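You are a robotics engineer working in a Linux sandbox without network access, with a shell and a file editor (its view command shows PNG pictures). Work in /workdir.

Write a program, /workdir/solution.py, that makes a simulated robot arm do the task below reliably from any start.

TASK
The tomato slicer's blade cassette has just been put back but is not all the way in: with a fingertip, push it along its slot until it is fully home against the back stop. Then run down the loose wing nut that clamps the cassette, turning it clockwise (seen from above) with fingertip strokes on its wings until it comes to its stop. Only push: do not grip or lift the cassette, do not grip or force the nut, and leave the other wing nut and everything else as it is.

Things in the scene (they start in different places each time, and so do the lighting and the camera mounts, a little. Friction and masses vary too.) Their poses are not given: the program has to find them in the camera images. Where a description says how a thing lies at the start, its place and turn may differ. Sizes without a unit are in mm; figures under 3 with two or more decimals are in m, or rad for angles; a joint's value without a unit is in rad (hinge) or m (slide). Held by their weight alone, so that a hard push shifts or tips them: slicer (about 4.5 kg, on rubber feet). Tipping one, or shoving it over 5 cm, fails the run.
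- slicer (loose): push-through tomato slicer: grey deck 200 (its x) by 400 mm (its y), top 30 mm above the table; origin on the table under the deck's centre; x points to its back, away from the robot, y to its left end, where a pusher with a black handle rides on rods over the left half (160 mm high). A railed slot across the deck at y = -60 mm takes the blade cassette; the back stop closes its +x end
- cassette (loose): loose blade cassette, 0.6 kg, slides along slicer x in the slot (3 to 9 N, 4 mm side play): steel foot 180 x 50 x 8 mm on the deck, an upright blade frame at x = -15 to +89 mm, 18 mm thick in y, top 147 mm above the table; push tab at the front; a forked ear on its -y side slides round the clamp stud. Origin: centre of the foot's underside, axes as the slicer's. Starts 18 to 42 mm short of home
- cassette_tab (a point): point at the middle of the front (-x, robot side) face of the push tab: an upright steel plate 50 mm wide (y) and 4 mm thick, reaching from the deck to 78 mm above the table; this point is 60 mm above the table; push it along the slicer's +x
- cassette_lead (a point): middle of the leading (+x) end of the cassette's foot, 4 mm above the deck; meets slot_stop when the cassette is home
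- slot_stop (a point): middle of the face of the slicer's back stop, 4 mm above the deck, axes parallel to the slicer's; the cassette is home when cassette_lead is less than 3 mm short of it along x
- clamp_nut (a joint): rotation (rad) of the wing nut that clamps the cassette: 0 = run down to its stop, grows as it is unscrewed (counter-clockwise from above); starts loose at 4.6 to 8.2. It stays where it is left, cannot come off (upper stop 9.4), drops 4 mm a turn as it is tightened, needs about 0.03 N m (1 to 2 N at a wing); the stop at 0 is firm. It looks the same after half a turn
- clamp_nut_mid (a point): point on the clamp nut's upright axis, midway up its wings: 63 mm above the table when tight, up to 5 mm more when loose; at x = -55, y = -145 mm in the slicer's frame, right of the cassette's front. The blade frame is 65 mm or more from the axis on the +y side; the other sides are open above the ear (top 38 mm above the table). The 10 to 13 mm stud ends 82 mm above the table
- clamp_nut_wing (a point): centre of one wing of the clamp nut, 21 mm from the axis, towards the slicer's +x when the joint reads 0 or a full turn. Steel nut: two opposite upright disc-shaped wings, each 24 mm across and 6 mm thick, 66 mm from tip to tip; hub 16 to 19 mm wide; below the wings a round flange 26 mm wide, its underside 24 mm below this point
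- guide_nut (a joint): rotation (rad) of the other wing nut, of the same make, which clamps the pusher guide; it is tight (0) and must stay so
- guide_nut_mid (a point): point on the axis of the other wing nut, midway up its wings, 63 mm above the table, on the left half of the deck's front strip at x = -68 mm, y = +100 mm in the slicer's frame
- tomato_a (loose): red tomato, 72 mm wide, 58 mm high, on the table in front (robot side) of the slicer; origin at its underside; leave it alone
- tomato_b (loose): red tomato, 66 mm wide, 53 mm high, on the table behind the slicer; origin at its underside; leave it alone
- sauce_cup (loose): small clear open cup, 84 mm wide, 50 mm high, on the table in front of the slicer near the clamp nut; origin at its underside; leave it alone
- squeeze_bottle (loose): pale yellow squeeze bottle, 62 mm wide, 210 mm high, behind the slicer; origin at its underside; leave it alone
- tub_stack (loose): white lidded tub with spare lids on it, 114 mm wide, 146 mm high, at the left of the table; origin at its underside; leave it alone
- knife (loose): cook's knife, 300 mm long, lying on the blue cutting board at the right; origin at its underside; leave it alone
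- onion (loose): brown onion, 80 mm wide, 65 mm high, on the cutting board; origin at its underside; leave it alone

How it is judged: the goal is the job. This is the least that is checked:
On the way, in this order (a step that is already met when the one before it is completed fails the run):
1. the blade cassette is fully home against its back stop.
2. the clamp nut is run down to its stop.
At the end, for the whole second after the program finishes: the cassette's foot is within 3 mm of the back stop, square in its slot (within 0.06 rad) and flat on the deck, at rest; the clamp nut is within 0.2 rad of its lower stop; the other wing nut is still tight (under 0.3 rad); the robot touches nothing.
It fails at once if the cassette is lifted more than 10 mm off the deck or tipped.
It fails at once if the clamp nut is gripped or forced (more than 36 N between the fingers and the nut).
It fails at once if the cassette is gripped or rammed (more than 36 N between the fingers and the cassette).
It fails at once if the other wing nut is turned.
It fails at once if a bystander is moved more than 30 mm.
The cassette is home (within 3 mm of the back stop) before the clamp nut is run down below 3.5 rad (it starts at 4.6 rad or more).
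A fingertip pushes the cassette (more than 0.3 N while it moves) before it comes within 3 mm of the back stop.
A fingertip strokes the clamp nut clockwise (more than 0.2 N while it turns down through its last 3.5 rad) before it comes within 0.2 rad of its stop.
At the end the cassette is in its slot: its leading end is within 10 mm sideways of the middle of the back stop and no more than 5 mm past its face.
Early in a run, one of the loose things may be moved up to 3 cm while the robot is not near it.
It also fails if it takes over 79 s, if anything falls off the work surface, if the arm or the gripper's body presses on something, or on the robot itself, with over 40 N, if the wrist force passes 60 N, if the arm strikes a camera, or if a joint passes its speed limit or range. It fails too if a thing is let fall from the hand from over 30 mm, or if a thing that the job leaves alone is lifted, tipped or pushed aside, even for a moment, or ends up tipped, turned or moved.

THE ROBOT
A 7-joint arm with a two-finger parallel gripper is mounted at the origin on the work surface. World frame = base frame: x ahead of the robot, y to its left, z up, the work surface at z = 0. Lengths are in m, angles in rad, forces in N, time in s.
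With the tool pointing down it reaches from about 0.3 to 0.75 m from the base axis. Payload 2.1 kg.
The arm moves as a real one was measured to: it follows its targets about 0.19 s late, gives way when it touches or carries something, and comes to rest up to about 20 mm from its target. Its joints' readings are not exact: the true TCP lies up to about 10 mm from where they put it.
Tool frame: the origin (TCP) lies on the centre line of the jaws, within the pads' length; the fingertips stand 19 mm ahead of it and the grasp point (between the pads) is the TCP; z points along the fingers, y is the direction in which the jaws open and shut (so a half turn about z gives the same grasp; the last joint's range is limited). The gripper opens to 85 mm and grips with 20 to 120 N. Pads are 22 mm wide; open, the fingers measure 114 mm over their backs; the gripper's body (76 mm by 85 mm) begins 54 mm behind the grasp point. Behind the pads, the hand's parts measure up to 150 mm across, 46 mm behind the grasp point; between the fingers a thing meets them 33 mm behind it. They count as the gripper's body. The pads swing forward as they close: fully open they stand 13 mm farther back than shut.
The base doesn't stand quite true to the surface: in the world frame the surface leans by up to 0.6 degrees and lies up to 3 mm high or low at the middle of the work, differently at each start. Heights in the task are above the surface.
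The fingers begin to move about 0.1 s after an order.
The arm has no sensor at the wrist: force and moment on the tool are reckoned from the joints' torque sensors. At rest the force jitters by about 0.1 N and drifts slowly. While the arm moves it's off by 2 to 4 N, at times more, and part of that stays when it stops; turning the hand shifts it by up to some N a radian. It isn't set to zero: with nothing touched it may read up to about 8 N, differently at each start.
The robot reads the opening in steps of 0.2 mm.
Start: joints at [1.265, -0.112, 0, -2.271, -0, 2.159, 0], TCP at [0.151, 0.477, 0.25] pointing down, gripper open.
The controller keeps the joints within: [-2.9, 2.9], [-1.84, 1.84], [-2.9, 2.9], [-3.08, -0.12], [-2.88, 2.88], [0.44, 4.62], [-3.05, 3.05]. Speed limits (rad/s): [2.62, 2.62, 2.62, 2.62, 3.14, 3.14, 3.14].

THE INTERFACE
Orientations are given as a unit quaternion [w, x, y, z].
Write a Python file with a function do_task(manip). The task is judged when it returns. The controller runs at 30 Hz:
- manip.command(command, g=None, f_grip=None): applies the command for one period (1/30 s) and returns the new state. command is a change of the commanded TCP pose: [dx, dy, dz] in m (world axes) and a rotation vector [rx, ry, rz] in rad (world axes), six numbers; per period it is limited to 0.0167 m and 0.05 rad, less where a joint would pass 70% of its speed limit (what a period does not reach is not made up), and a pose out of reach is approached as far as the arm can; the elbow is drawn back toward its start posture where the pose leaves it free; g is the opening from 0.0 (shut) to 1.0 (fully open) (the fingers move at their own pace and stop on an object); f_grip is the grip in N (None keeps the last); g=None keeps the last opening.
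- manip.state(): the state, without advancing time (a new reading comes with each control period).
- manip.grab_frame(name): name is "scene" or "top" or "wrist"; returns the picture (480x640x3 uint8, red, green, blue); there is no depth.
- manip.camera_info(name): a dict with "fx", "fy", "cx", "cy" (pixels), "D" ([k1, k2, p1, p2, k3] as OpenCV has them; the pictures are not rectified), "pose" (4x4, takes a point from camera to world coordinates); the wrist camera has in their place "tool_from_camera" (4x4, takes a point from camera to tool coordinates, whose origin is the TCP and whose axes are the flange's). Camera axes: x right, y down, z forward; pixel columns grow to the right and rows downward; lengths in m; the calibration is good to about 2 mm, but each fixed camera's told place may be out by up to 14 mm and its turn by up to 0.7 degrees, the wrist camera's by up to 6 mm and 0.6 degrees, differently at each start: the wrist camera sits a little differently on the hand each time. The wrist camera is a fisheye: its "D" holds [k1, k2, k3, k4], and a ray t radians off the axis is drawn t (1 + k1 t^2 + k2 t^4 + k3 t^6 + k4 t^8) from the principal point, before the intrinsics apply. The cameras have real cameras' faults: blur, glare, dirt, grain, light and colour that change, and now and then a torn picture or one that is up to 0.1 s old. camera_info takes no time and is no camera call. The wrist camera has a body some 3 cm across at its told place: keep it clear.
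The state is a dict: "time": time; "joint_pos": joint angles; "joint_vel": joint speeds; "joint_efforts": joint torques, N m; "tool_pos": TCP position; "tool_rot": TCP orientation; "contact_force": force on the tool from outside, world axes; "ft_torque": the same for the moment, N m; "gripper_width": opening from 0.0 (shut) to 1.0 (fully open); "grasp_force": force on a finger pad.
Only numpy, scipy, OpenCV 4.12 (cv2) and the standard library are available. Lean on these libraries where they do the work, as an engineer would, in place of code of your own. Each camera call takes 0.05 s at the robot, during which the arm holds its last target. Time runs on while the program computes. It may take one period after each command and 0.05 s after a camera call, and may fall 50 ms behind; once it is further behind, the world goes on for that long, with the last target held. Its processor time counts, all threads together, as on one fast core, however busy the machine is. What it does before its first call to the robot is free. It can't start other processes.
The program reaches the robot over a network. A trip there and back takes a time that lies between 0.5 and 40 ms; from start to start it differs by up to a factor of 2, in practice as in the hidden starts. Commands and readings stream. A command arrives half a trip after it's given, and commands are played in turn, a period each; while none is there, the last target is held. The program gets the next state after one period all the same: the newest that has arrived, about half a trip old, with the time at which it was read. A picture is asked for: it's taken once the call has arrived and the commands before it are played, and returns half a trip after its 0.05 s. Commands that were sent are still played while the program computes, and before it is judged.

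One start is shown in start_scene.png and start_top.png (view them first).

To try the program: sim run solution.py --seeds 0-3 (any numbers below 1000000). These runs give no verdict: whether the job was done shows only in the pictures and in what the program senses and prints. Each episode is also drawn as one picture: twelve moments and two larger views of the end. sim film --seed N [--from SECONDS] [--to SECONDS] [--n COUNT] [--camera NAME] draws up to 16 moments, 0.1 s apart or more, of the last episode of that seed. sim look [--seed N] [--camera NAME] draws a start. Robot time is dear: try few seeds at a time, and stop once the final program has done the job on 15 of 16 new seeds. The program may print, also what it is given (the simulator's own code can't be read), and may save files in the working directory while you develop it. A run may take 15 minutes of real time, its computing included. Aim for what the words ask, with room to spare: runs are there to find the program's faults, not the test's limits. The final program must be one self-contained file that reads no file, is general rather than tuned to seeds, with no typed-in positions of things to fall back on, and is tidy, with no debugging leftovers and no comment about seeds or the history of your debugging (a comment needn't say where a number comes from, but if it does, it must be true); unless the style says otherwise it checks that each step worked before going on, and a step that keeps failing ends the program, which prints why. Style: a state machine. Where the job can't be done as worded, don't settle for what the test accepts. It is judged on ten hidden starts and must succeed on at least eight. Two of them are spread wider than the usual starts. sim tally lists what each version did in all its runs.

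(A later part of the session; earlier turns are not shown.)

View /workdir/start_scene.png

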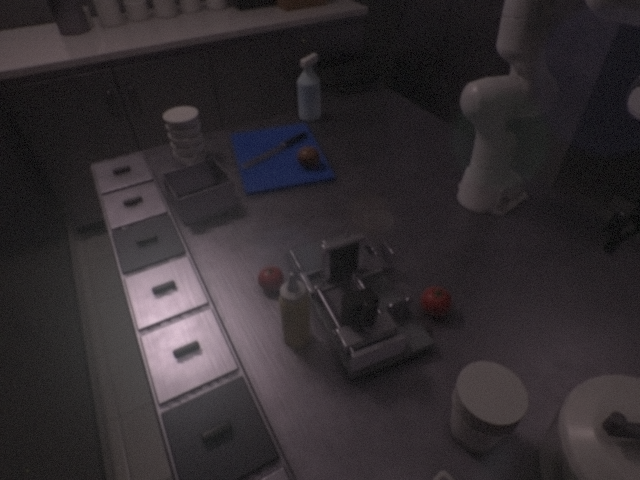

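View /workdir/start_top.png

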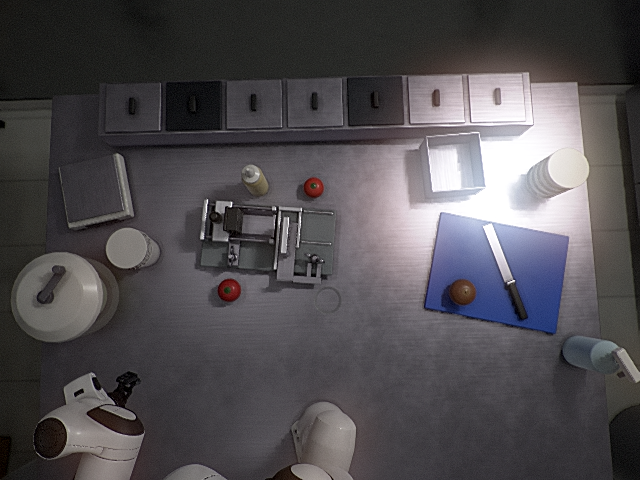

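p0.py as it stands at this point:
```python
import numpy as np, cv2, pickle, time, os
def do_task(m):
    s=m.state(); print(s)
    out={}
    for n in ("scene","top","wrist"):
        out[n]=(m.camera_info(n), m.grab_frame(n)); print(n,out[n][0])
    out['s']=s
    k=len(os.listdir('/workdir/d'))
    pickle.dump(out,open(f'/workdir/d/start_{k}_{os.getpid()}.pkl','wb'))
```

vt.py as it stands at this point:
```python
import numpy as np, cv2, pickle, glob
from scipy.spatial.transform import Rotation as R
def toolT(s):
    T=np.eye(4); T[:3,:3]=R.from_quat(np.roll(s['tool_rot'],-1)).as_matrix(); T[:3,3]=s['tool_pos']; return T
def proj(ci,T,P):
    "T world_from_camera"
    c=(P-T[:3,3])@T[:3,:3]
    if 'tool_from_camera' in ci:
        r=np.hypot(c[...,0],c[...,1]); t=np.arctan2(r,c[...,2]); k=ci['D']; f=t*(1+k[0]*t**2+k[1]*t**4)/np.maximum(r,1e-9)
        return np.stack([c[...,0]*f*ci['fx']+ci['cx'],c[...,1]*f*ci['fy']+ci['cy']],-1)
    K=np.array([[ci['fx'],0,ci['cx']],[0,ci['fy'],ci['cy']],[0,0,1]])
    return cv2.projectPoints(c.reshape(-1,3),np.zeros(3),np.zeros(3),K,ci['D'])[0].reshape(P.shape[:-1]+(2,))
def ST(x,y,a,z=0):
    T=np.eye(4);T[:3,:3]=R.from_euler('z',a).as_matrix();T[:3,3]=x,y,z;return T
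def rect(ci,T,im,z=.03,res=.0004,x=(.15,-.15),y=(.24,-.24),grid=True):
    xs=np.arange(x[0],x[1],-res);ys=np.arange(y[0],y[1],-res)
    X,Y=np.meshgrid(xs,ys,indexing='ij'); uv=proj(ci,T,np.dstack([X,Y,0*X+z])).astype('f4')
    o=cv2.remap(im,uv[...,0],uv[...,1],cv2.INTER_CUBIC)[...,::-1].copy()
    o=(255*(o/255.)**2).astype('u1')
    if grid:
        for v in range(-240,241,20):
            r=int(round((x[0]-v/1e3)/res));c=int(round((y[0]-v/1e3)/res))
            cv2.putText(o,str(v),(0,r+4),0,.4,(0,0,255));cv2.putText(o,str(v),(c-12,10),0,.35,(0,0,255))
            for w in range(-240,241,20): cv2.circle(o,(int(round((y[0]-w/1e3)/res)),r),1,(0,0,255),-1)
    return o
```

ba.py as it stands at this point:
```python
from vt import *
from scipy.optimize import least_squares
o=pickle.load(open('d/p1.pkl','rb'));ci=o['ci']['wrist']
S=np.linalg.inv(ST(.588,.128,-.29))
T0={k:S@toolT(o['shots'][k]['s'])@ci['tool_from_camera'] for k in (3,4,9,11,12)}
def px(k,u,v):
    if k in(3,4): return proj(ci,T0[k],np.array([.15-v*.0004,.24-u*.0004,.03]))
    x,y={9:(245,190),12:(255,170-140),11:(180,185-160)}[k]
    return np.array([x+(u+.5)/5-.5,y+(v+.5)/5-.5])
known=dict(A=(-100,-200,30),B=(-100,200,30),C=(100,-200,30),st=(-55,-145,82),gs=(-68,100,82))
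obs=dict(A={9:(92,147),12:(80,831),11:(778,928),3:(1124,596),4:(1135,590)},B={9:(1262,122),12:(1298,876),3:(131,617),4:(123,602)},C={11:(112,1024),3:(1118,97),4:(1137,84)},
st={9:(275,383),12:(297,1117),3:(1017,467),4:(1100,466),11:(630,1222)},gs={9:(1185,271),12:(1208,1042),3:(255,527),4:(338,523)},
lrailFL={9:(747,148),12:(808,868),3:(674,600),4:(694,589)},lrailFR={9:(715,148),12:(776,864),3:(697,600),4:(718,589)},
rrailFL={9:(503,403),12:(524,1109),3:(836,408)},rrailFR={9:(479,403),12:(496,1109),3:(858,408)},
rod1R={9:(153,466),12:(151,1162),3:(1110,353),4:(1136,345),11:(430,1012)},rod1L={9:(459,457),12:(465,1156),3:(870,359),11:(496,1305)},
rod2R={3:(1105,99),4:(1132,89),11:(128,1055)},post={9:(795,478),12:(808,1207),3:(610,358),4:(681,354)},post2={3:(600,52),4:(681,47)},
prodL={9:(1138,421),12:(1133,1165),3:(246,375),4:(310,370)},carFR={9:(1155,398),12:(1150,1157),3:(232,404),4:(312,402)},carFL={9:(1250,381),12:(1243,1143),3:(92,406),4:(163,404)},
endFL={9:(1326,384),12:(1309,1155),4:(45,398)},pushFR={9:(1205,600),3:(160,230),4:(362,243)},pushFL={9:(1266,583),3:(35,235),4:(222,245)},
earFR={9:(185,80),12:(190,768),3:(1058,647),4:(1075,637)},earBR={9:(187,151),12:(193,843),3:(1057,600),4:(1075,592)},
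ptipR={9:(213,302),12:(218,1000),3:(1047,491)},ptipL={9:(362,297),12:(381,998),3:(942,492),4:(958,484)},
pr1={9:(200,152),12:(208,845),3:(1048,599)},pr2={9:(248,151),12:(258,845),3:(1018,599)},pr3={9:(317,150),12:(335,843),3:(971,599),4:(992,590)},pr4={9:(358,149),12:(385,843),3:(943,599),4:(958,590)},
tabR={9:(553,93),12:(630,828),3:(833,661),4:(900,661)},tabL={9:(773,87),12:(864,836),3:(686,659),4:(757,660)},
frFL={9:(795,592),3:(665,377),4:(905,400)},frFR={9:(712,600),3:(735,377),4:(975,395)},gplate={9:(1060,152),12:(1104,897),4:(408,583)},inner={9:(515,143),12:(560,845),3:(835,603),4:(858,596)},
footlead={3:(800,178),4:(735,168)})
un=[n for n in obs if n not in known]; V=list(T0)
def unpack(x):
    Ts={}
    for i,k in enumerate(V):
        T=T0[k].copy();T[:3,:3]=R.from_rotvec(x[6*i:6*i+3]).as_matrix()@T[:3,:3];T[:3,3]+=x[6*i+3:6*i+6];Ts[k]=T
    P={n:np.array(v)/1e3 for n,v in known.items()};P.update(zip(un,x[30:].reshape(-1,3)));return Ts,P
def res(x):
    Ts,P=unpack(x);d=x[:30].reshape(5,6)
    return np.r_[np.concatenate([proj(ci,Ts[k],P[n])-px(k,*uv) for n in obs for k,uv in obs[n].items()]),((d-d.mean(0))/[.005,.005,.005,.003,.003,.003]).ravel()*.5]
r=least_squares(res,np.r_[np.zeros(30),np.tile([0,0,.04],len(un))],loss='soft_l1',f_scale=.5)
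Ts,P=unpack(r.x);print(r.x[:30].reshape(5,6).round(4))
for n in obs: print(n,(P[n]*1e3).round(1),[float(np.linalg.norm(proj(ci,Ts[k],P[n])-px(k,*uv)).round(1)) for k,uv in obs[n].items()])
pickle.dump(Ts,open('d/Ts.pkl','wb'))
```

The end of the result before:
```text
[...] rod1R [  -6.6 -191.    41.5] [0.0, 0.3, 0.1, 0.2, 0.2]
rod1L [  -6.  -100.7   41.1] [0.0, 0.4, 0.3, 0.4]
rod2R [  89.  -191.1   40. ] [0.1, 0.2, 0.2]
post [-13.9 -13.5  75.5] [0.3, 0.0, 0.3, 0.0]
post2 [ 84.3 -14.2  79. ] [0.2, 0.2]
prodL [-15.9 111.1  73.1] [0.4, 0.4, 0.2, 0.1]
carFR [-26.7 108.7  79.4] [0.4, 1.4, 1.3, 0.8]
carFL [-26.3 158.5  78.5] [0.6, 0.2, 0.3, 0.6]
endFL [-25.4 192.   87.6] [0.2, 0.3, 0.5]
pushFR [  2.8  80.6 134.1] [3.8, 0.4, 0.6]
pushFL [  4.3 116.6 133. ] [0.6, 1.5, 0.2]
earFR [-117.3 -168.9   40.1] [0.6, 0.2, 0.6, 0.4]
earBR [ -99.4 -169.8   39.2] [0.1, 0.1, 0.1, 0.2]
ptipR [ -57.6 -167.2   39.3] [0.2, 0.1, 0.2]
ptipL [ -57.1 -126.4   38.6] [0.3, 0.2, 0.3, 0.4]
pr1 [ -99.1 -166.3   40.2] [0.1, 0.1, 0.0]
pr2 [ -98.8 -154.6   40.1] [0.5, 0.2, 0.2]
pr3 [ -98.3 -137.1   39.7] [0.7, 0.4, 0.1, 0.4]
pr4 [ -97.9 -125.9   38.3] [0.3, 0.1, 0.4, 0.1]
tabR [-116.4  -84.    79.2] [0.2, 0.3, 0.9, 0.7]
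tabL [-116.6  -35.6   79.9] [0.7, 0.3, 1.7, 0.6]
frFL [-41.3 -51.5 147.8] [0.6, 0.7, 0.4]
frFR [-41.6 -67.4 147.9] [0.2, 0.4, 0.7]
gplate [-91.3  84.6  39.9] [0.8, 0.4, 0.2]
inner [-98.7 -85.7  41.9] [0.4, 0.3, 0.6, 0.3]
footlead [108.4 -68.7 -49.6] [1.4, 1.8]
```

```bash
cd /workdir; sed -e 's/,st=(-55,-145,82),gs=(-68,100,82))/)/' -e '/^pickle.dump/d' ba.py > ba2.py; python3 ba2.py
```

```text
[[ 0.016   0.019  -0.0217 -0.0027  0.0039 -0.0007]
 [ 0.0113  0.0185 -0.0189 -0.0041  0.0055 -0.0023]
 [ 0.0116  0.0203 -0.0242 -0.0028  0.0023 -0.0001]
 [ 0.0088  0.0222 -0.0304 -0.0009 -0.0019 -0.002 ]
 [ 0.0115  0.0172 -0.025  -0.0023  0.     -0.0019]]
A [-100. -200.   30.] [0.2, 0.2, 0.4, 0.8, 0.4]
B [-100.  200.   30.] [0.8, 1.1, 0.7, 1.3]
C [ 100. -200.   30.] [0.3, 1.5, 1.7]
st [ -54.8 -147.4   84. ] [0.2, 0.3, 0.2, 0.2, 0.9]
gs [-68.5 101.1  83.4] [0.4, 0.4, 0.6, 0.5]
lrailFL [-95.8 -24.5  44.7] [0.1, 0.3, 0.3, 0.3]
lrailFR [-96.1 -33.4  44.4] [0.2, 0.4, 0.2, 0.4]
rrailFL [-25.2 -88.4  45.3] [0.8, 0.3, 0.2]
rrailFR [-25.7 -96.2  45.6] [0.2, 0.2, 0.1]
rod1R [  -6.6 -191.8   42.6] [0.1, 0.2, 0.1, 0.1, 0.2]
rod1L [  -6.  -101.6   42.1] [0.0, 0.4, 0.3, 0.4]
rod2R [  89.1 -191.8   41. ] [0.0, 0.1, 0.0]
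post [-13.9 -14.2  76.5] [0.3, 0.1, 0.2, 0.1]
post2 [ 84.8 -14.7  80. ] [0.3, 0.3]
prodL [-16.  111.   74.3] [0.4, 0.4, 0.1, 0.1]
carFR [-26.9 108.6  80.6] [0.4, 1.3, 1.2, 0.8]
carFL [-26.5 158.6  79.8] [0.6, 0.2, 0.2, 0.6]
endFL [-25.7 192.3  89. ] [0.2, 0.2, 0.5]
pushFR [  2.8  80.4 135.1] [3.9, 0.4, 0.6]
pushFL [  4.1 116.5 134.4] [0.6, 1.6, 0.3]
earFR [-117.3 -170.1   40.2] [0.6, 0.2, 0.6, 0.4]
earBR [ -99.4 -171.    39.5] [0.1, 0.1, 0.1, 0.2]
ptipR [ -57.4 -168.3   39.8] [0.3, 0.1, 0.2]
ptipL [ -56.9 -127.4   39.2] [0.3, 0.2, 0.3, 0.4]
pr1 [ -99.  -167.5   40.4] [0.1, 0.1, 0.1]
pr2 [ -98.7 -155.8   40.3] [0.5, 0.2, 0.2]
pr3 [ -98.3 -138.2   40. ] [0.7, 0.4, 0.1, 0.3]
pr4 [ -97.9 -127.    38.7] [0.3, 0.1, 0.3, 0.2]
tabR [-116.7  -85.1   79.6] [0.2, 0.3, 1.0, 0.7]
tabL [-116.9  -36.5   80.5] [0.7, 0.4, 1.8, 0.6]
frFL [-41.6 -52.6 148.7] [0.6, 0.6, 0.4]
frFR [-41.8 -68.6 148.8] [0.2, 0.3, 0.7]
gplate [-91.6  84.4  40.7] [0.8, 0.4, 0.1]
inner [-98.8 -86.7  42.3] [0.4, 0.3, 0.5, 0.3]
footlead [109.2 -69.  -48.7] [1.3, 1.7]
```

```bash
cd /workdir; cat > p0.py <<'E'
import numpy as np, cv2, pickle, time, os
def do_task(m):
    out={'s':m.state()}
    for n in ("scene","top","wrist"):
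        out[n]=(m.camera_info(n), m.grab_frame(n))
    f='/workdir/d/s_%d_%d.pkl'%(time.time(),os.getpid())
    print(f,out['top'][0]['pose'][:3,3].round(3),out['wrist'][0]['tool_from_camera'][:3,3].round(4),out['wrist'][0]['fx'])
    pickle.dump(out,open(f,'wb'))
E
sim run p0.py --seeds 1-12 | grep -v -e peaks -e printed; python3 -c "
import pickle,cv2,numpy as np,glob
os=[pickle.load(open(f,'rb')) for f in sorted(glob.glob('d/s_*'))]
for n,sl in (('top',np.s_[110:340,150:470]),('wrist',np.s_[190:420,140:460])):
  ims=[o[n][1][sl][...,::-1] for o in os]
  cv2.imwrite(f'a_{n}.png',np.vstack([np.hstack(ims[4*k:4*k+4]) for k in range(3)]))
"
```

View /workdir/a_top.png

View /workdir/a_wrist.png

```text
seed 1: ran (1.49 s)
    /workdir/d/s_1799217203_3961.pkl [0.407 0.005 1.383] [-0.0826 -0.0169 -0.1229] 172.96666666666664
seed 2: ran (1.47 s)
    /workdir/d/s_1799217203_3963.pkl [ 0.398 -0.038  1.391] [-0.0825 -0.0169 -0.1229] 172.96666666666664
seed 3: ran (1.49 s)
    /workdir/d/s_1799217203_3966.pkl [ 0.414 -0.035  1.42 ] [-0.0826 -0.0169 -0.1229] 172.96666666666664
seed 4: ran (1.5 s)
    /workdir/d/s_1799217204_3962.pkl [ 0.422 -0.024  1.406] [-0.0826 -0.0169 -0.1229] 172.96666666666664
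seed 5: ran (1.49 s)
    /workdir/d/s_1799217207_4581.pkl [ 0.404 -0.032  1.412] [-0.0825 -0.0169 -0.1229] 172.96666666666664
seed 6: ran (1.48 s)
    /workdir/d/s_1799217208_4584.pkl [ 0.402 -0.015  1.389] [-0.0826 -0.0169 -0.1229] 172.96666666666664
seed 7: ran (1.49 s)
    /workdir/d/s_1799217208_4587.pkl [ 0.372 -0.032  1.393] [-0.0826 -0.0169 -0.1229] 172.96666666666664
seed 8: ran (1.48 s)
    /workdir/d/s_1799217209_4590.pkl [ 0.405 -0.008  1.424] [-0.0825 -0.0169 -0.1229] 172.96666666666664
seed 9: ran (1.49 s)
    /workdir/d/s_1799217212_5125.pkl [ 0.429 -0.015  1.403] [-0.0825 -0.0169 -0.1229] 172.96666666666664
seed 10: ran (1.48 s)
    /workdir/d/s_1799217212_5177.pkl [ 0.406 -0.036  1.407] [-0.0826 -0.0169 -0.1229] 172.96666666666664
seed 11: ran (1.49 s)
    /workdir/d/s_1799217212_5194.pkl [ 0.401 -0.013  1.416] [-0.0826 -0.0169 -0.1229] 172.96666666666664
seed 12: ran (1.49 s)
    /workdir/d/s_1799217213_5210.pkl [0.395 0.002 1.389] [-0.0825 -0.0169 -0.1229] 172.96666666666664
12 run
```

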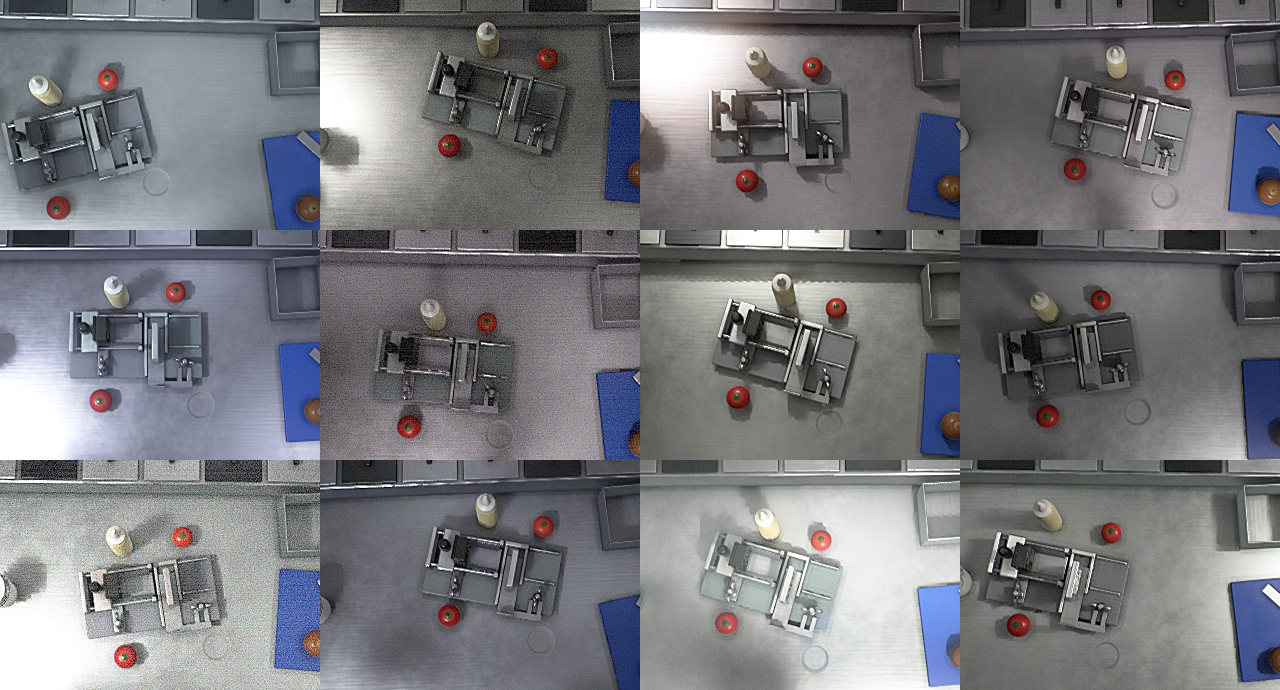

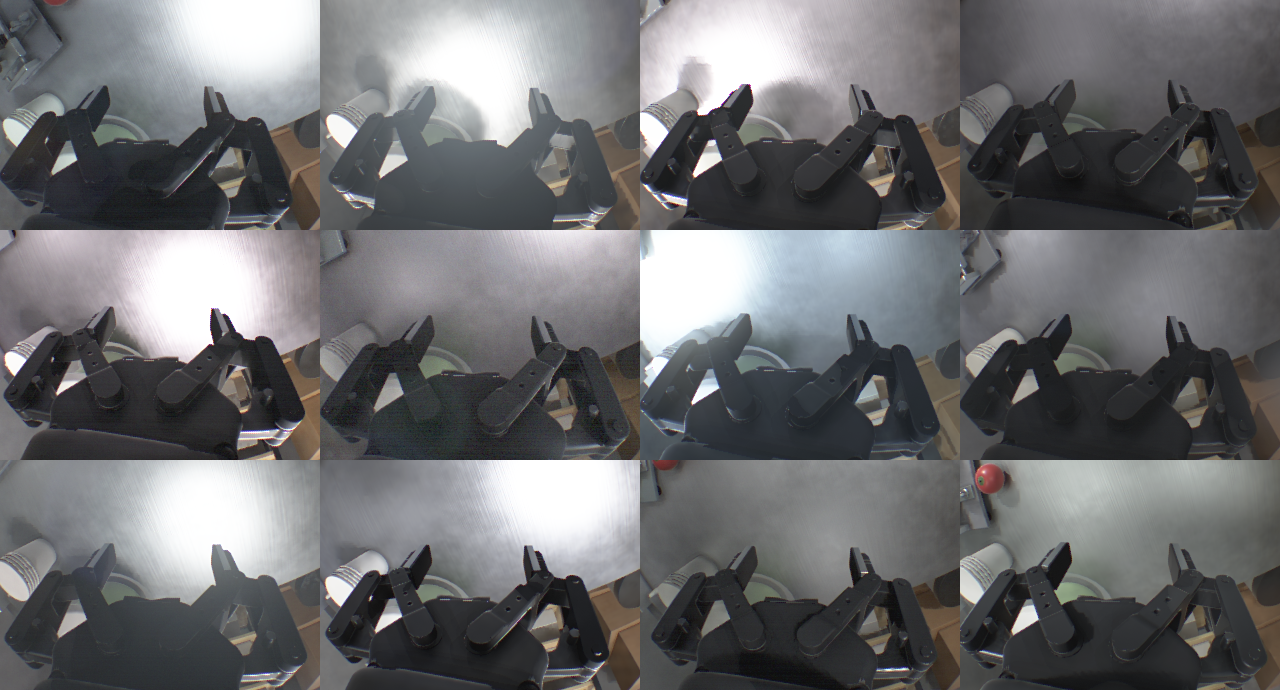

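```bash
cd /workdir; cat > g0.py <<'E'
from vt import *
from scipy.optimize import least_squares
o=pickle.load(open('d/p1.pkl','rb'));ci=o['ci']['wrist'];T0=ci['tool_from_camera']
px=lambda u,v:np.array([130+(u+.5)/4-.5,250+(v%600+.5)/4-.5])
# camera +x = tool -y
P=np.array([(-11,42.5,6),(11,42.5,6),(-11,-42.5,6),(11,-42.5,6),(-11,0,19)])/1e3
U=np.array([px(490,108),px(503,172),px(890,114),px(882,178),px(688,683)])
def mk(x):
    T=T0.copy();T[:3,:3]=R.from_rotvec(x[3:]).as_matrix()@T[:3,:3];T[:3,3]+=x[:3];return T
r=least_squares(lambda x:np.r_[(proj(ci,mk(x),P)-U).ravel(),x[3:]/.005*.5],np.zeros(6));print(r.x.round(4),r.fun.round(2))
T=mk(r.x)
def back(u,v,x):
    p=px(u,v);rr=least_squares(lambda q:proj(ci,T,np.r_[x/1e3,q])-p,[0,-.03]);return (x,*(rr.x*1e3).round(1).tolist())
for n,x,pts in [('Lpad',-11,[(472,110),(440,140)]),('Rpad',-11,[(917,114)]),('Lback',-7,[(432,130),(385,195)]),('Rback',-7,[(955,140),(985,205)]),
 ('Lcoup',-11,[(232,232),(80,462),(68,495),(262,222)]),('Rcoup',-11,[(1135,255),(1258,525),(1100,234)]),('Lknuck',-13.5,[(332,240),(365,208)]),('Rknuck',-13.5,[(1018,240)]),('Lin',-19.5,[(345,320),(395,415),(445,300),(480,355)]),('Rin',-19.5,[(888,280),(805,358)]),
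 ('palm',-15,[(540,330),(760,330)]),('closed',-11,[(660,684),(717,684)]),('closedback',-7,[(625,708),(612,775),(748,708),(750,775)]),('ccoup',-11,[(495,792),(210,940),(845,803),(1110,955)])]:
    print(n,[back(u,v,x) for u,v in pts])
E
python3 g0.py
```

```text
[-0.0045  0.0013  0.0036  0.0003  0.0054 -0.002 ] [ 0.2  -1.67  0.84  2.86 -0.79 -2.05 -0.78  2.85  0.61 -1.66  0.03  0.54
 -0.2 ]
Lpad [(-11, 45.4, 2.1), (-11, 47.7, -9.6)]
Rpad [(-11, -48.3, 2.5)]
Lback [(-7, 54.5, -0.3), (-7, 54.3, -23.1)]
Rback [(-7, -55.9, -1.5), (-7, -56.1, -22.6)]
Lcoup [(-11, 74.5, -42.7), (-11, 68.6, -90.5), (-11, 66.9, -95.4), (-11, 70.4, -39.0)]
Rcoup [(-11, -75.2, -42.6), (-11, -70.5, -89.5), (-11, -71.4, -36.9)]
Lknuck [(-13.5, 52.2, -43.5), (-13.5, 50.6, -34.8)]
Rknuck [(-13.5, -55.7, -39.4)]
Lin [(-19.5, 36.8, -63.9), (-19.5, 24.1, -76.4), (-19.5, 24.8, -58.3), (-19.5, 17.2, -66.5)]
Rin [(-19.5, -32.5, -52.3), (-19.5, -20.9, -64.7)]
palm [(-15, 12.7, -58.0), (-15, -15.7, -56.5)]
closed [(-11, 6.5, 15.3), (-11, -6.2, 15.6)]
closedback [(-7, 14.0, 11.4), (-7, 12.2, -13.0), (-7, -13.1, 12.0), (-7, -13.9, -12.2)]
ccoup [(-11, 30.7, -24.7), (-11, 62.5, -65.5), (-11, -30.1, -25.6), (-11, -62.6, -61.2)]
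```

```bash
cd /workdir; cat > g1.py <<'E'
from vt import *
o=pickle.load(open('d/p1.pkl','rb'))
os=[pickle.load(open(f,'rb')) for f in sorted(glob.glob('d/s_*'))]
rows=[]
for im in (o['shots'][0]['im'],os[9]['wrist'][1],os[2]['wrist'][1]):
    rows.append(np.hstack([cv2.resize((255*(im[268:323,x:x+55,::-1]/255.)**.6).astype('u1'),None,fx=8,fy=8,interpolation=cv2.INTER_CUBIC) for x in (215,335)]))
c=np.vstack([cv2.resize((255*(o['shots'][k]['im'][260:315,275:330,::-1]/255.)**.8).astype('u1'),None,fx=8,fy=8,interpolation=cv2.INTER_CUBIC) for k in (6,7,8)])
cv2.imwrite('a.png',np.hstack([np.vstack(rows),c]))
E
python3 g1.py
```

View /workdir/a.png

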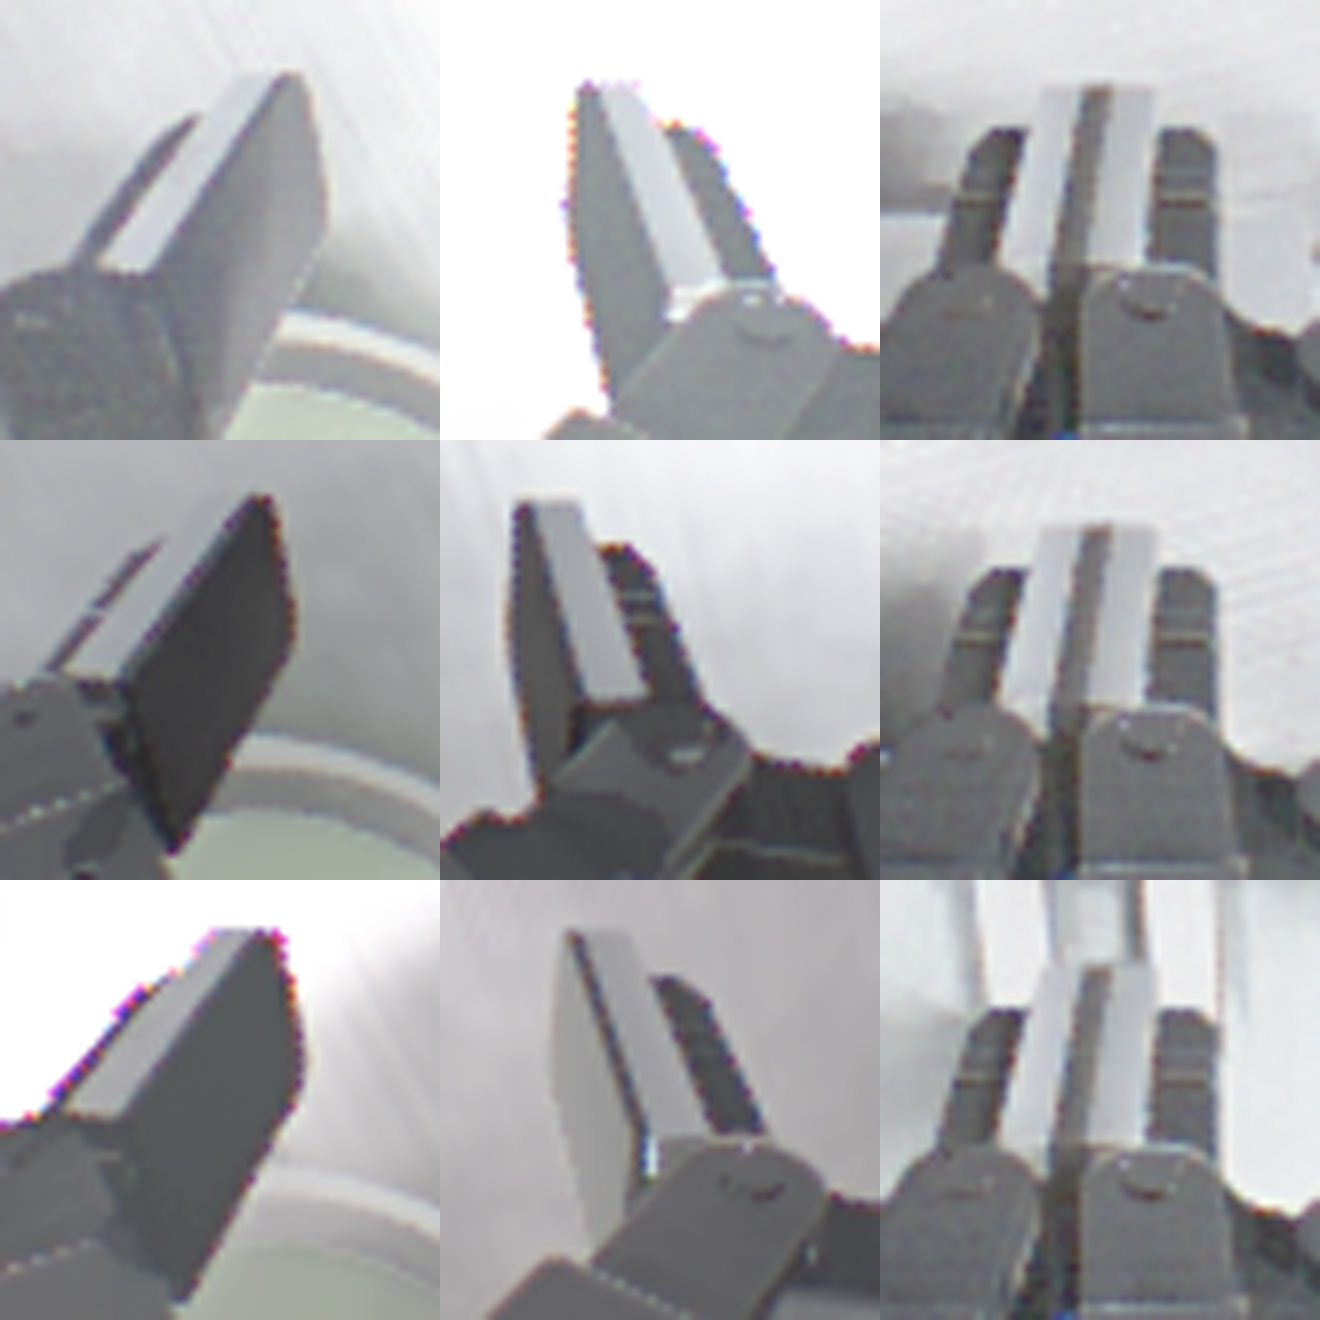

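```bash
cd /workdir; cat > per.py <<'E'
import cv2
import numpy as np
from scipy.ndimage import map_coordinates
from scipy.optimize import least_squares
from scipy.spatial.transform import Rotation

MM = 1e-3

# Boxes as (x0, x1, y0, y1, z0, z1) in mm; their top faces give the edges looked for.
SLICER_BOXES = [
    (-100, 100, -200, 200, 20, 30),     # deck
    (-96, 90, -33, -24, 30, 43),        # left rail
    (-25, 90, -96, -87, 30, 43),        # right rail
    (-9, -3, -191, -100, 34, 40),       # catch rods
    (86, 92, -191, -100, 34, 40),
    (-19, -11, -8, 109, 66, 72),        # pusher rods
    (81, 89, -8, 109, 66, 72),
    (-20, -8, -20, -8, 30, 76),         # their posts
    (79, 91, -20, -8, 30, 76),
    (-26, 96, 109, 158, 50, 79),        # carriage
    (-26, 96, 180, 192, 30, 88),        # end plate
    (3, 67, 80, 117, 45, 134),          # pusher
    (-91, -26, 85, 115, 30, 39),        # guide plate
]
CASSETTE_BOXES = [
    (-90, 90, -85, -35, 30, 38),        # foot
    (-90, -72, -169, -85, 30, 38),      # ear
    (-72, -31, -166, -154, 30, 38),     # prongs
    (-72, -31, -137, -126, 30, 38),
    (-90, -86, -85, -35, 30, 78),       # tab
    (-15, 89, -69, -51, 38, 147),       # blade frame
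]


def transform(rotvec=(0, 0, 0), shift=(0, 0, 0)):
    T = np.eye(4)
    T[:3, :3] = Rotation.from_rotvec(rotvec).as_matrix()
    T[:3, 3] = shift
    return T


def apply(T, points):
    return points @ T[:3, :3].T + T[:3, 3]


def sample_lines(lines, step):
    """Points (m) along polylines given in mm, and the unit tangent at each."""
    points, tangents = [], []
    for line in lines:
        line = np.asarray(line, float)
        for a, b in zip(line[:-1], line[1:]):
            length = np.linalg.norm(b - a)
            n = max(1, round(length / step))
            points.append(a + np.outer((np.arange(n) + 0.5) / n, b - a))
            tangents.append(np.tile((b - a) / length, (n, 1)))
    return np.vstack(points) * MM, np.vstack(tangents)


def top_edges(boxes):
    lines = []
    for x0, x1, y0, y1, _, z in boxes:
        corners = [(x0, y0, z), (x1, y0, z), (x1, y1, z), (x0, y1, z), (x0, y0, z)]
        lines += [(a, b) for a, b in zip(corners, corners[1:]) if np.linalg.norm(np.subtract(a, b)) > 10]
    return lines


def unhidden(points, eye, boxes):
    """Which points have a line of sight to the eye that passes through none of the boxes."""
    lo, hi = boxes[:, None, 0::2] + 0.5 * MM, boxes[:, None, 1::2] - 0.5 * MM
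    ray = eye - points + 1e-12
    a, b = (lo - points) / ray, (hi - points) / ray
    enter, leave = np.minimum(a, b).max(2), np.maximum(a, b).min(2)
    return ~((enter < leave) & (leave > 0) & (enter < 1)).any(0)


class View:
    """A picture with its camera's lens and pose, prepared for edge matching."""

    def __init__(self, picture, info, pose, hidden=None):
        self.picture = picture
        self.info, self.pose = info, pose
        self.grey = cv2.cvtColor(picture, cv2.COLOR_RGB2GRAY).astype(np.float32)
        smooth = cv2.GaussianBlur(self.grey, (0, 0), 0.7)
        self.gx = cv2.Scharr(smooth, cv2.CV_32F, 1, 0) / 32
        self.gy = cv2.Scharr(smooth, cv2.CV_32F, 0, 1) / 32
        self.knee = max(1.5, np.percentile(np.hypot(self.gx, self.gy)[120:360:2, 160:480:2], 75))
        self.free = np.ones(self.grey.shape, np.uint8)
        if hidden is not None:
            cv2.fillPoly(self.free, [self.project(hidden).round().astype(np.int32)], 0)

    def project(self, points):
        info = self.info
        local = (points - self.pose[:3, 3]) @ self.pose[:3, :3]
        K = np.array([[info["fx"], 0, info["cx"]], [0, info["fy"], info["cy"]], [0, 0, 1]])
        D = np.asarray(info["D"], float)
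        flat = local[:, None, :2] / np.maximum(local[:, None, 2:], 1e-3)
        if "tool_from_camera" in info:
            return cv2.fisheye.distortPoints(np.ascontiguousarray(flat), K, D)[:, 0]
        return cv2.projectPoints(local, np.zeros(3), np.zeros(3), K, D)[0][:, 0]

    def sees(self, points):
        return map_coordinates(self.free, self.project(points).T[::-1], order=0) > 0

    def normals(self, points, tangents):
        """Pixels of the points, and the unit normals of their edges in the picture."""
        pixels = self.project(points)
        along = self.project(points + MM * tangents) - pixels
        along /= np.linalg.norm(along, axis=1, keepdims=True) + 1e-9
        return pixels, along[:, ::-1] * (1, -1)

    def contrast(self, pixels, normals):
        """Brightness slope across an edge, less the slope along it, squashed into -1..1."""
        where = np.moveaxis(pixels, -1, 0)[::-1]
        gx, gy = (map_coordinates(g, where, order=1) for g in (self.gx, self.gy))
        across = np.abs(gx * normals[..., 0] + gy * normals[..., 1])
        along = np.abs(gy * normals[..., 0] - gx * normals[..., 1])
        return (across - along) / (np.hypot(gx, gy) + self.knee), across

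    def score(self, points, tangents):
        return self.contrast(*self.normals(points, tangents))[0].mean()

    def snap(self, points, tangents, reach):
        """The picture's edge nearest to each point: its pixel, its normal and a weight."""
        pixels, normals = self.normals(points, tangents)
        offsets = np.arange(-reach - 0.25, reach + 0.3, 0.25)
        strength, slope = self.contrast(pixels[:, None] + offsets[:, None] * normals[:, None], normals[:, None])
        peak = (slope[:, 1:-1] >= slope[:, :-2]) & (slope[:, 1:-1] > slope[:, 2:])
        merit = peak * np.maximum(strength[:, 1:-1], 0) * np.exp(-(offsets[1:-1] / reach) ** 2)
        best = merit.argmax(1)
        return pixels + offsets[1:-1][best, None] * normals, normals, merit.max(1)


def fit_edges(view, place, start, spread, reaches):
    """Adjust parameters until the edges place(parameters) lie on the picture's edges.

    spread says how far each parameter may plausibly lie from zero.
    """
    x = np.array(start, float)
    for reach in reaches:
        targets, normals, weights = view.snap(*place(x), reach)

        def misfit(p):
            miss = ((view.project(place(p)[0]) - targets) * normals).sum(1)
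            tamed = miss / np.sqrt(1 + np.abs(miss) / (0.3 * reach))
            return np.r_[np.sqrt(weights) * tamed, p / spread]

        x = least_squares(misfit, x, x_scale=spread, max_nfev=4).x
    return x


class Slicer:
    """Where the slicer stands and how its cassette lies in the slot."""

    body = sample_lines(top_edges(SLICER_BOXES), 4)
    cassette = sample_lines(top_edges(CASSETTE_BOXES), 3)

    def __init__(self, pose, gap=30 * MM, side=0.0):
        self.pose, self.gap, self.side = pose, gap, side
        self.score = 0.0

    def solids(self):
        shift = np.repeat([-self.gap, self.side, 0], 2)
        return np.vstack([np.array(SLICER_BOXES) * MM, np.array(CASSETTE_BOXES) * MM + shift])

    def edges(self, view):
        """Edge points in sight (slicer frame), their tangents, and which are the cassette's."""
        points = np.vstack([self.body[0], self.cassette[0] + (-self.gap, self.side, 0)])
        tangents = np.vstack([self.body[1], self.cassette[1]])
        sliding = np.arange(len(points)) >= len(self.body[0])
        eye = apply(np.linalg.inv(self.pose), view.pose[:3, 3])
        keep = unhidden(points, eye, self.solids()) & view.sees(apply(self.pose, points))
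        return points[keep], tangents[keep], sliding[keep]

    def world(self, points, tangents):
        return apply(self.pose, points), tangents @ self.pose[:3, :3].T


def doubled(dx, dy):
    """A direction as a vector that is the same for its opposite."""
    return np.stack([dx * dx - dy * dy, 2 * dx * dy], -1) / (dx * dx + dy * dy + 1e-9)[..., None]


def search_slicer(view, guess, reach, turns, cell):
    """Slide and turn the slicer's edges over the picture, laid flat at the height of the rails."""
    level, half = 40 * MM, 0.28
    xs, ys = (np.arange(-round((half + r) / cell), round((half + r) / cell) + 1) * cell for r in reach)
    grid = np.stack(np.broadcast_arrays(xs[:, None], ys, level), -1)
    pixels = view.project(apply(guess.pose, grid.reshape(-1, 3))).reshape(len(xs), -1, 2).astype(np.float32)
    flat = cv2.GaussianBlur(cv2.remap(view.grey, pixels, None, cv2.INTER_LINEAR), (0, 0), 0.7)
    dx, dy = np.gradient(flat)
    slope = np.hypot(dx, dy)
    weight = slope / (slope + np.percentile(slope, 80) + 0.5) * cv2.remap(view.free, pixels, None, cv2.INTER_NEAREST)
    field = cv2.GaussianBlur((doubled(dy, -dx) * weight[..., None]).astype(np.float32), (0, 0), 0.7)
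    field -= cv2.GaussianBlur(field, (0, 0), 6)
    points, tangents, _ = guess.edges(view)
    eye = apply(np.linalg.inv(guess.pose), view.pose[:3, 3])
    middle = round(half / cell)
    best = (-np.inf,)
    for turn in turns:
        T = transform((0, 0, turn))
        rays, along = apply(T, points) - eye, apply(T, tangents)
        spots = ((eye + rays * (level - eye[2]) / rays[:, 2:])[:, :2] / cell).round().astype(int) + middle
        inside = ((spots >= 0) & (spots <= 2 * middle)).all(1)
        template = np.zeros((2 * middle + 1, 2 * middle + 1, 2), np.float32)
        np.add.at(template, tuple(spots[inside].T), doubled(along[inside, 0], along[inside, 1]))
        _, peak, _, (j, i) = cv2.minMaxLoc(cv2.matchTemplate(field, template, cv2.TM_CCORR))
        best = max(best, (peak / len(points), turn, xs[i + middle], ys[j + middle]))
    found = Slicer(guess.pose @ transform((0, 0, best[1]), (best[2], best[3], 0)), guess.gap, guess.side)
    found.score = best[0]
    return found


def refine_slicer(view, guess):
    """Fit the slicer's full pose, and the cassette's place in the slot, to a wrist picture."""
    spread = np.array([0.003, 0.003, 0.02, 0.005, 0.005, 0.003])
    points, tangents, sliding = guess.edges(view)
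    x = fit_edges(view, lambda p: Slicer(guess.pose @ transform(p[:3], p[3:])).world(points[~sliding], tangents[~sliding]),
                  np.zeros(6), spread, (4, 3, 3, 2, 2, 1.5))
    found = Slicer(guess.pose @ transform(x[:3], x[3:]), guess.gap)
    found.score = view.score(*found.world(points[~sliding], tangents[~sliding]))

    def slid(gap):
        found.gap = gap
        points, tangents, sliding = found.edges(view)
        return points[sliding], tangents[sliding]

    gaps = np.arange(-6, 52) * MM
    scores = []
    for gap in gaps:
        points, tangents = slid(gap)
        crosswise = np.abs(tangents[:, 1]) > 0.5
        scores.append(view.score(*found.world(points[crosswise], tangents[crosswise])))
    found.scores = np.array(scores)
    points, tangents = slid(gaps[np.argmax(scores)])
    x = fit_edges(view, lambda p: found.world(apply(transform((0, 0, p[2]), (p[0], p[1], 0)), points), tangents),
                  np.zeros(3), np.array([0.003, 0.002, 0.01]), (2.5, 2, 1.5))
    found.gap, found.side = found.gap - x[0] - 0.06 * x[2], x[1]
    return found


def find_slicer(view):
    rough = search_slicer(view, Slicer(transform(shift=(0.57, 0.05, 0))), (0.2, 0.35), np.arange(-0.9, 0.91, 0.05), 4 * MM)
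    return search_slicer(view, rough, (0.03, 0.03), np.arange(-0.06, 0.061, 0.015), 2.5 * MM)
E
cat > dv.py <<'E'
import pickle,glob,time,sys
from vt import toolT
import numpy as np,cv2
def draw(view,pts,box,f=4,g=1.0):
    x,y,w,h=box
    c=cv2.resize(view.picture[y:y+h,x:x+w,::-1],None,fx=f,fy=f,interpolation=cv2.INTER_CUBIC)
    c=(255*(c/255.)**g).astype('u1')
    for u in (view.project(pts)-(x,y)+.5)*f-.5: cv2.circle(c,tuple(int(round(a)) for a in u),1 if f>3 else 0,(0,0,255),-1)
    return c
def tile(ims,n):
    ims=ims+[ims[0]*0]*(-len(ims)%n); return np.vstack([np.hstack(ims[i:i+n]) for i in range(0,len(ims),n)])
E
cat > t1.py <<'E'
from dv import *; from per import *
ims=[]
for f in sorted(glob.glob('d/s_*')):
    o=pickle.load(open(f,'rb'));ci,im=o['top'];t=time.process_time()
    v=View(im,ci,ci['pose']);s=find_slicer(v)
    print(s.pose[:3,3].round(3),round(np.arctan2(s.pose[1,0],s.pose[0,0]),3),round(s.score,3),round(time.process_time()-t,2))
    c=v.project(s.pose[None,:3,3])[0].astype(int)
    ims.append(draw(v,s.world(*s.edges(v)[:2])[0],(c[0]-90,c[1]-65,180,130),2))
cv2.imwrite('a.png',tile(ims,4))
o=pickle.load(open('d/p1.pkl','rb'));ci=o['ci']['wrist'];Ts=pickle.load(open('d/Ts.pkl','rb'))
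ims=[]
for k in (3,4):
    v=View(o['shots'][k]['im'],ci,Ts[k]);s=refine_slicer(v,Slicer(np.eye(4)));print(s.pose.round(4),s.gap,s.side,s.score)
    ims.append(draw(v,s.world(*s.edges(v)[:2])[0],(190 if k==4 else 240,140,260,170),5,1.8))
cv2.imwrite('a0.png',tile(ims,1))
E
python3 t1.py
```

View /workdir/a.png

View /workdir/a0.png

```text
[0.512 0.257 0.   ] 0.25 0.225 0.39
[0.642 0.006 0.   ] -0.25 0.213 0.38
[0.558 0.078 0.   ] 0.05 0.242 0.37
[0.584 0.007 0.   ] -0.27 0.253 0.37
[0.594 0.08  0.   ] 0.0 0.235 0.37
[0.54  0.111 0.   ] -0.05 0.193 0.37
[0.589 0.084 0.   ] -0.265 0.259 0.38
[0.56  0.171 0.   ] 0.17 0.252 0.37
[0.561 0.068 0.   ] 0.165 0.248 0.37
[0.611 0.012 0.   ] -0.22 0.252 0.36
[0.544 0.127 0.   ] -0.315 0.216 0.37
[0.571 0.225 0.   ] -0.215 0.248 0.38
[[ 1.0e+00 -1.8e-03  6.0e-04 -3.0e-04]
 [ 1.8e-03  1.0e+00 -2.0e-04  3.0e-04]
 [-6.0e-04  2.0e-04  1.0e+00 -7.0e-04]
 [ 0.0e+00  0.0e+00  0.0e+00  1.0e+00]] 0.025942505986376554 -0.0007381992553447649 0.42915802278897525
[[ 1.0e+00 -2.8e-03 -0.0e+00 -4.0e-04]
 [ 2.8e-03  1.0e+00  6.0e-04  2.0e-04]
 [ 0.0e+00 -6.0e-04  1.0e+00 -1.0e-04]
 [ 0.0e+00  0.0e+00  0.0e+00  1.0e+00]] 0.027176494185213555 8.173472472339093e-05 0.365449378000672
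```

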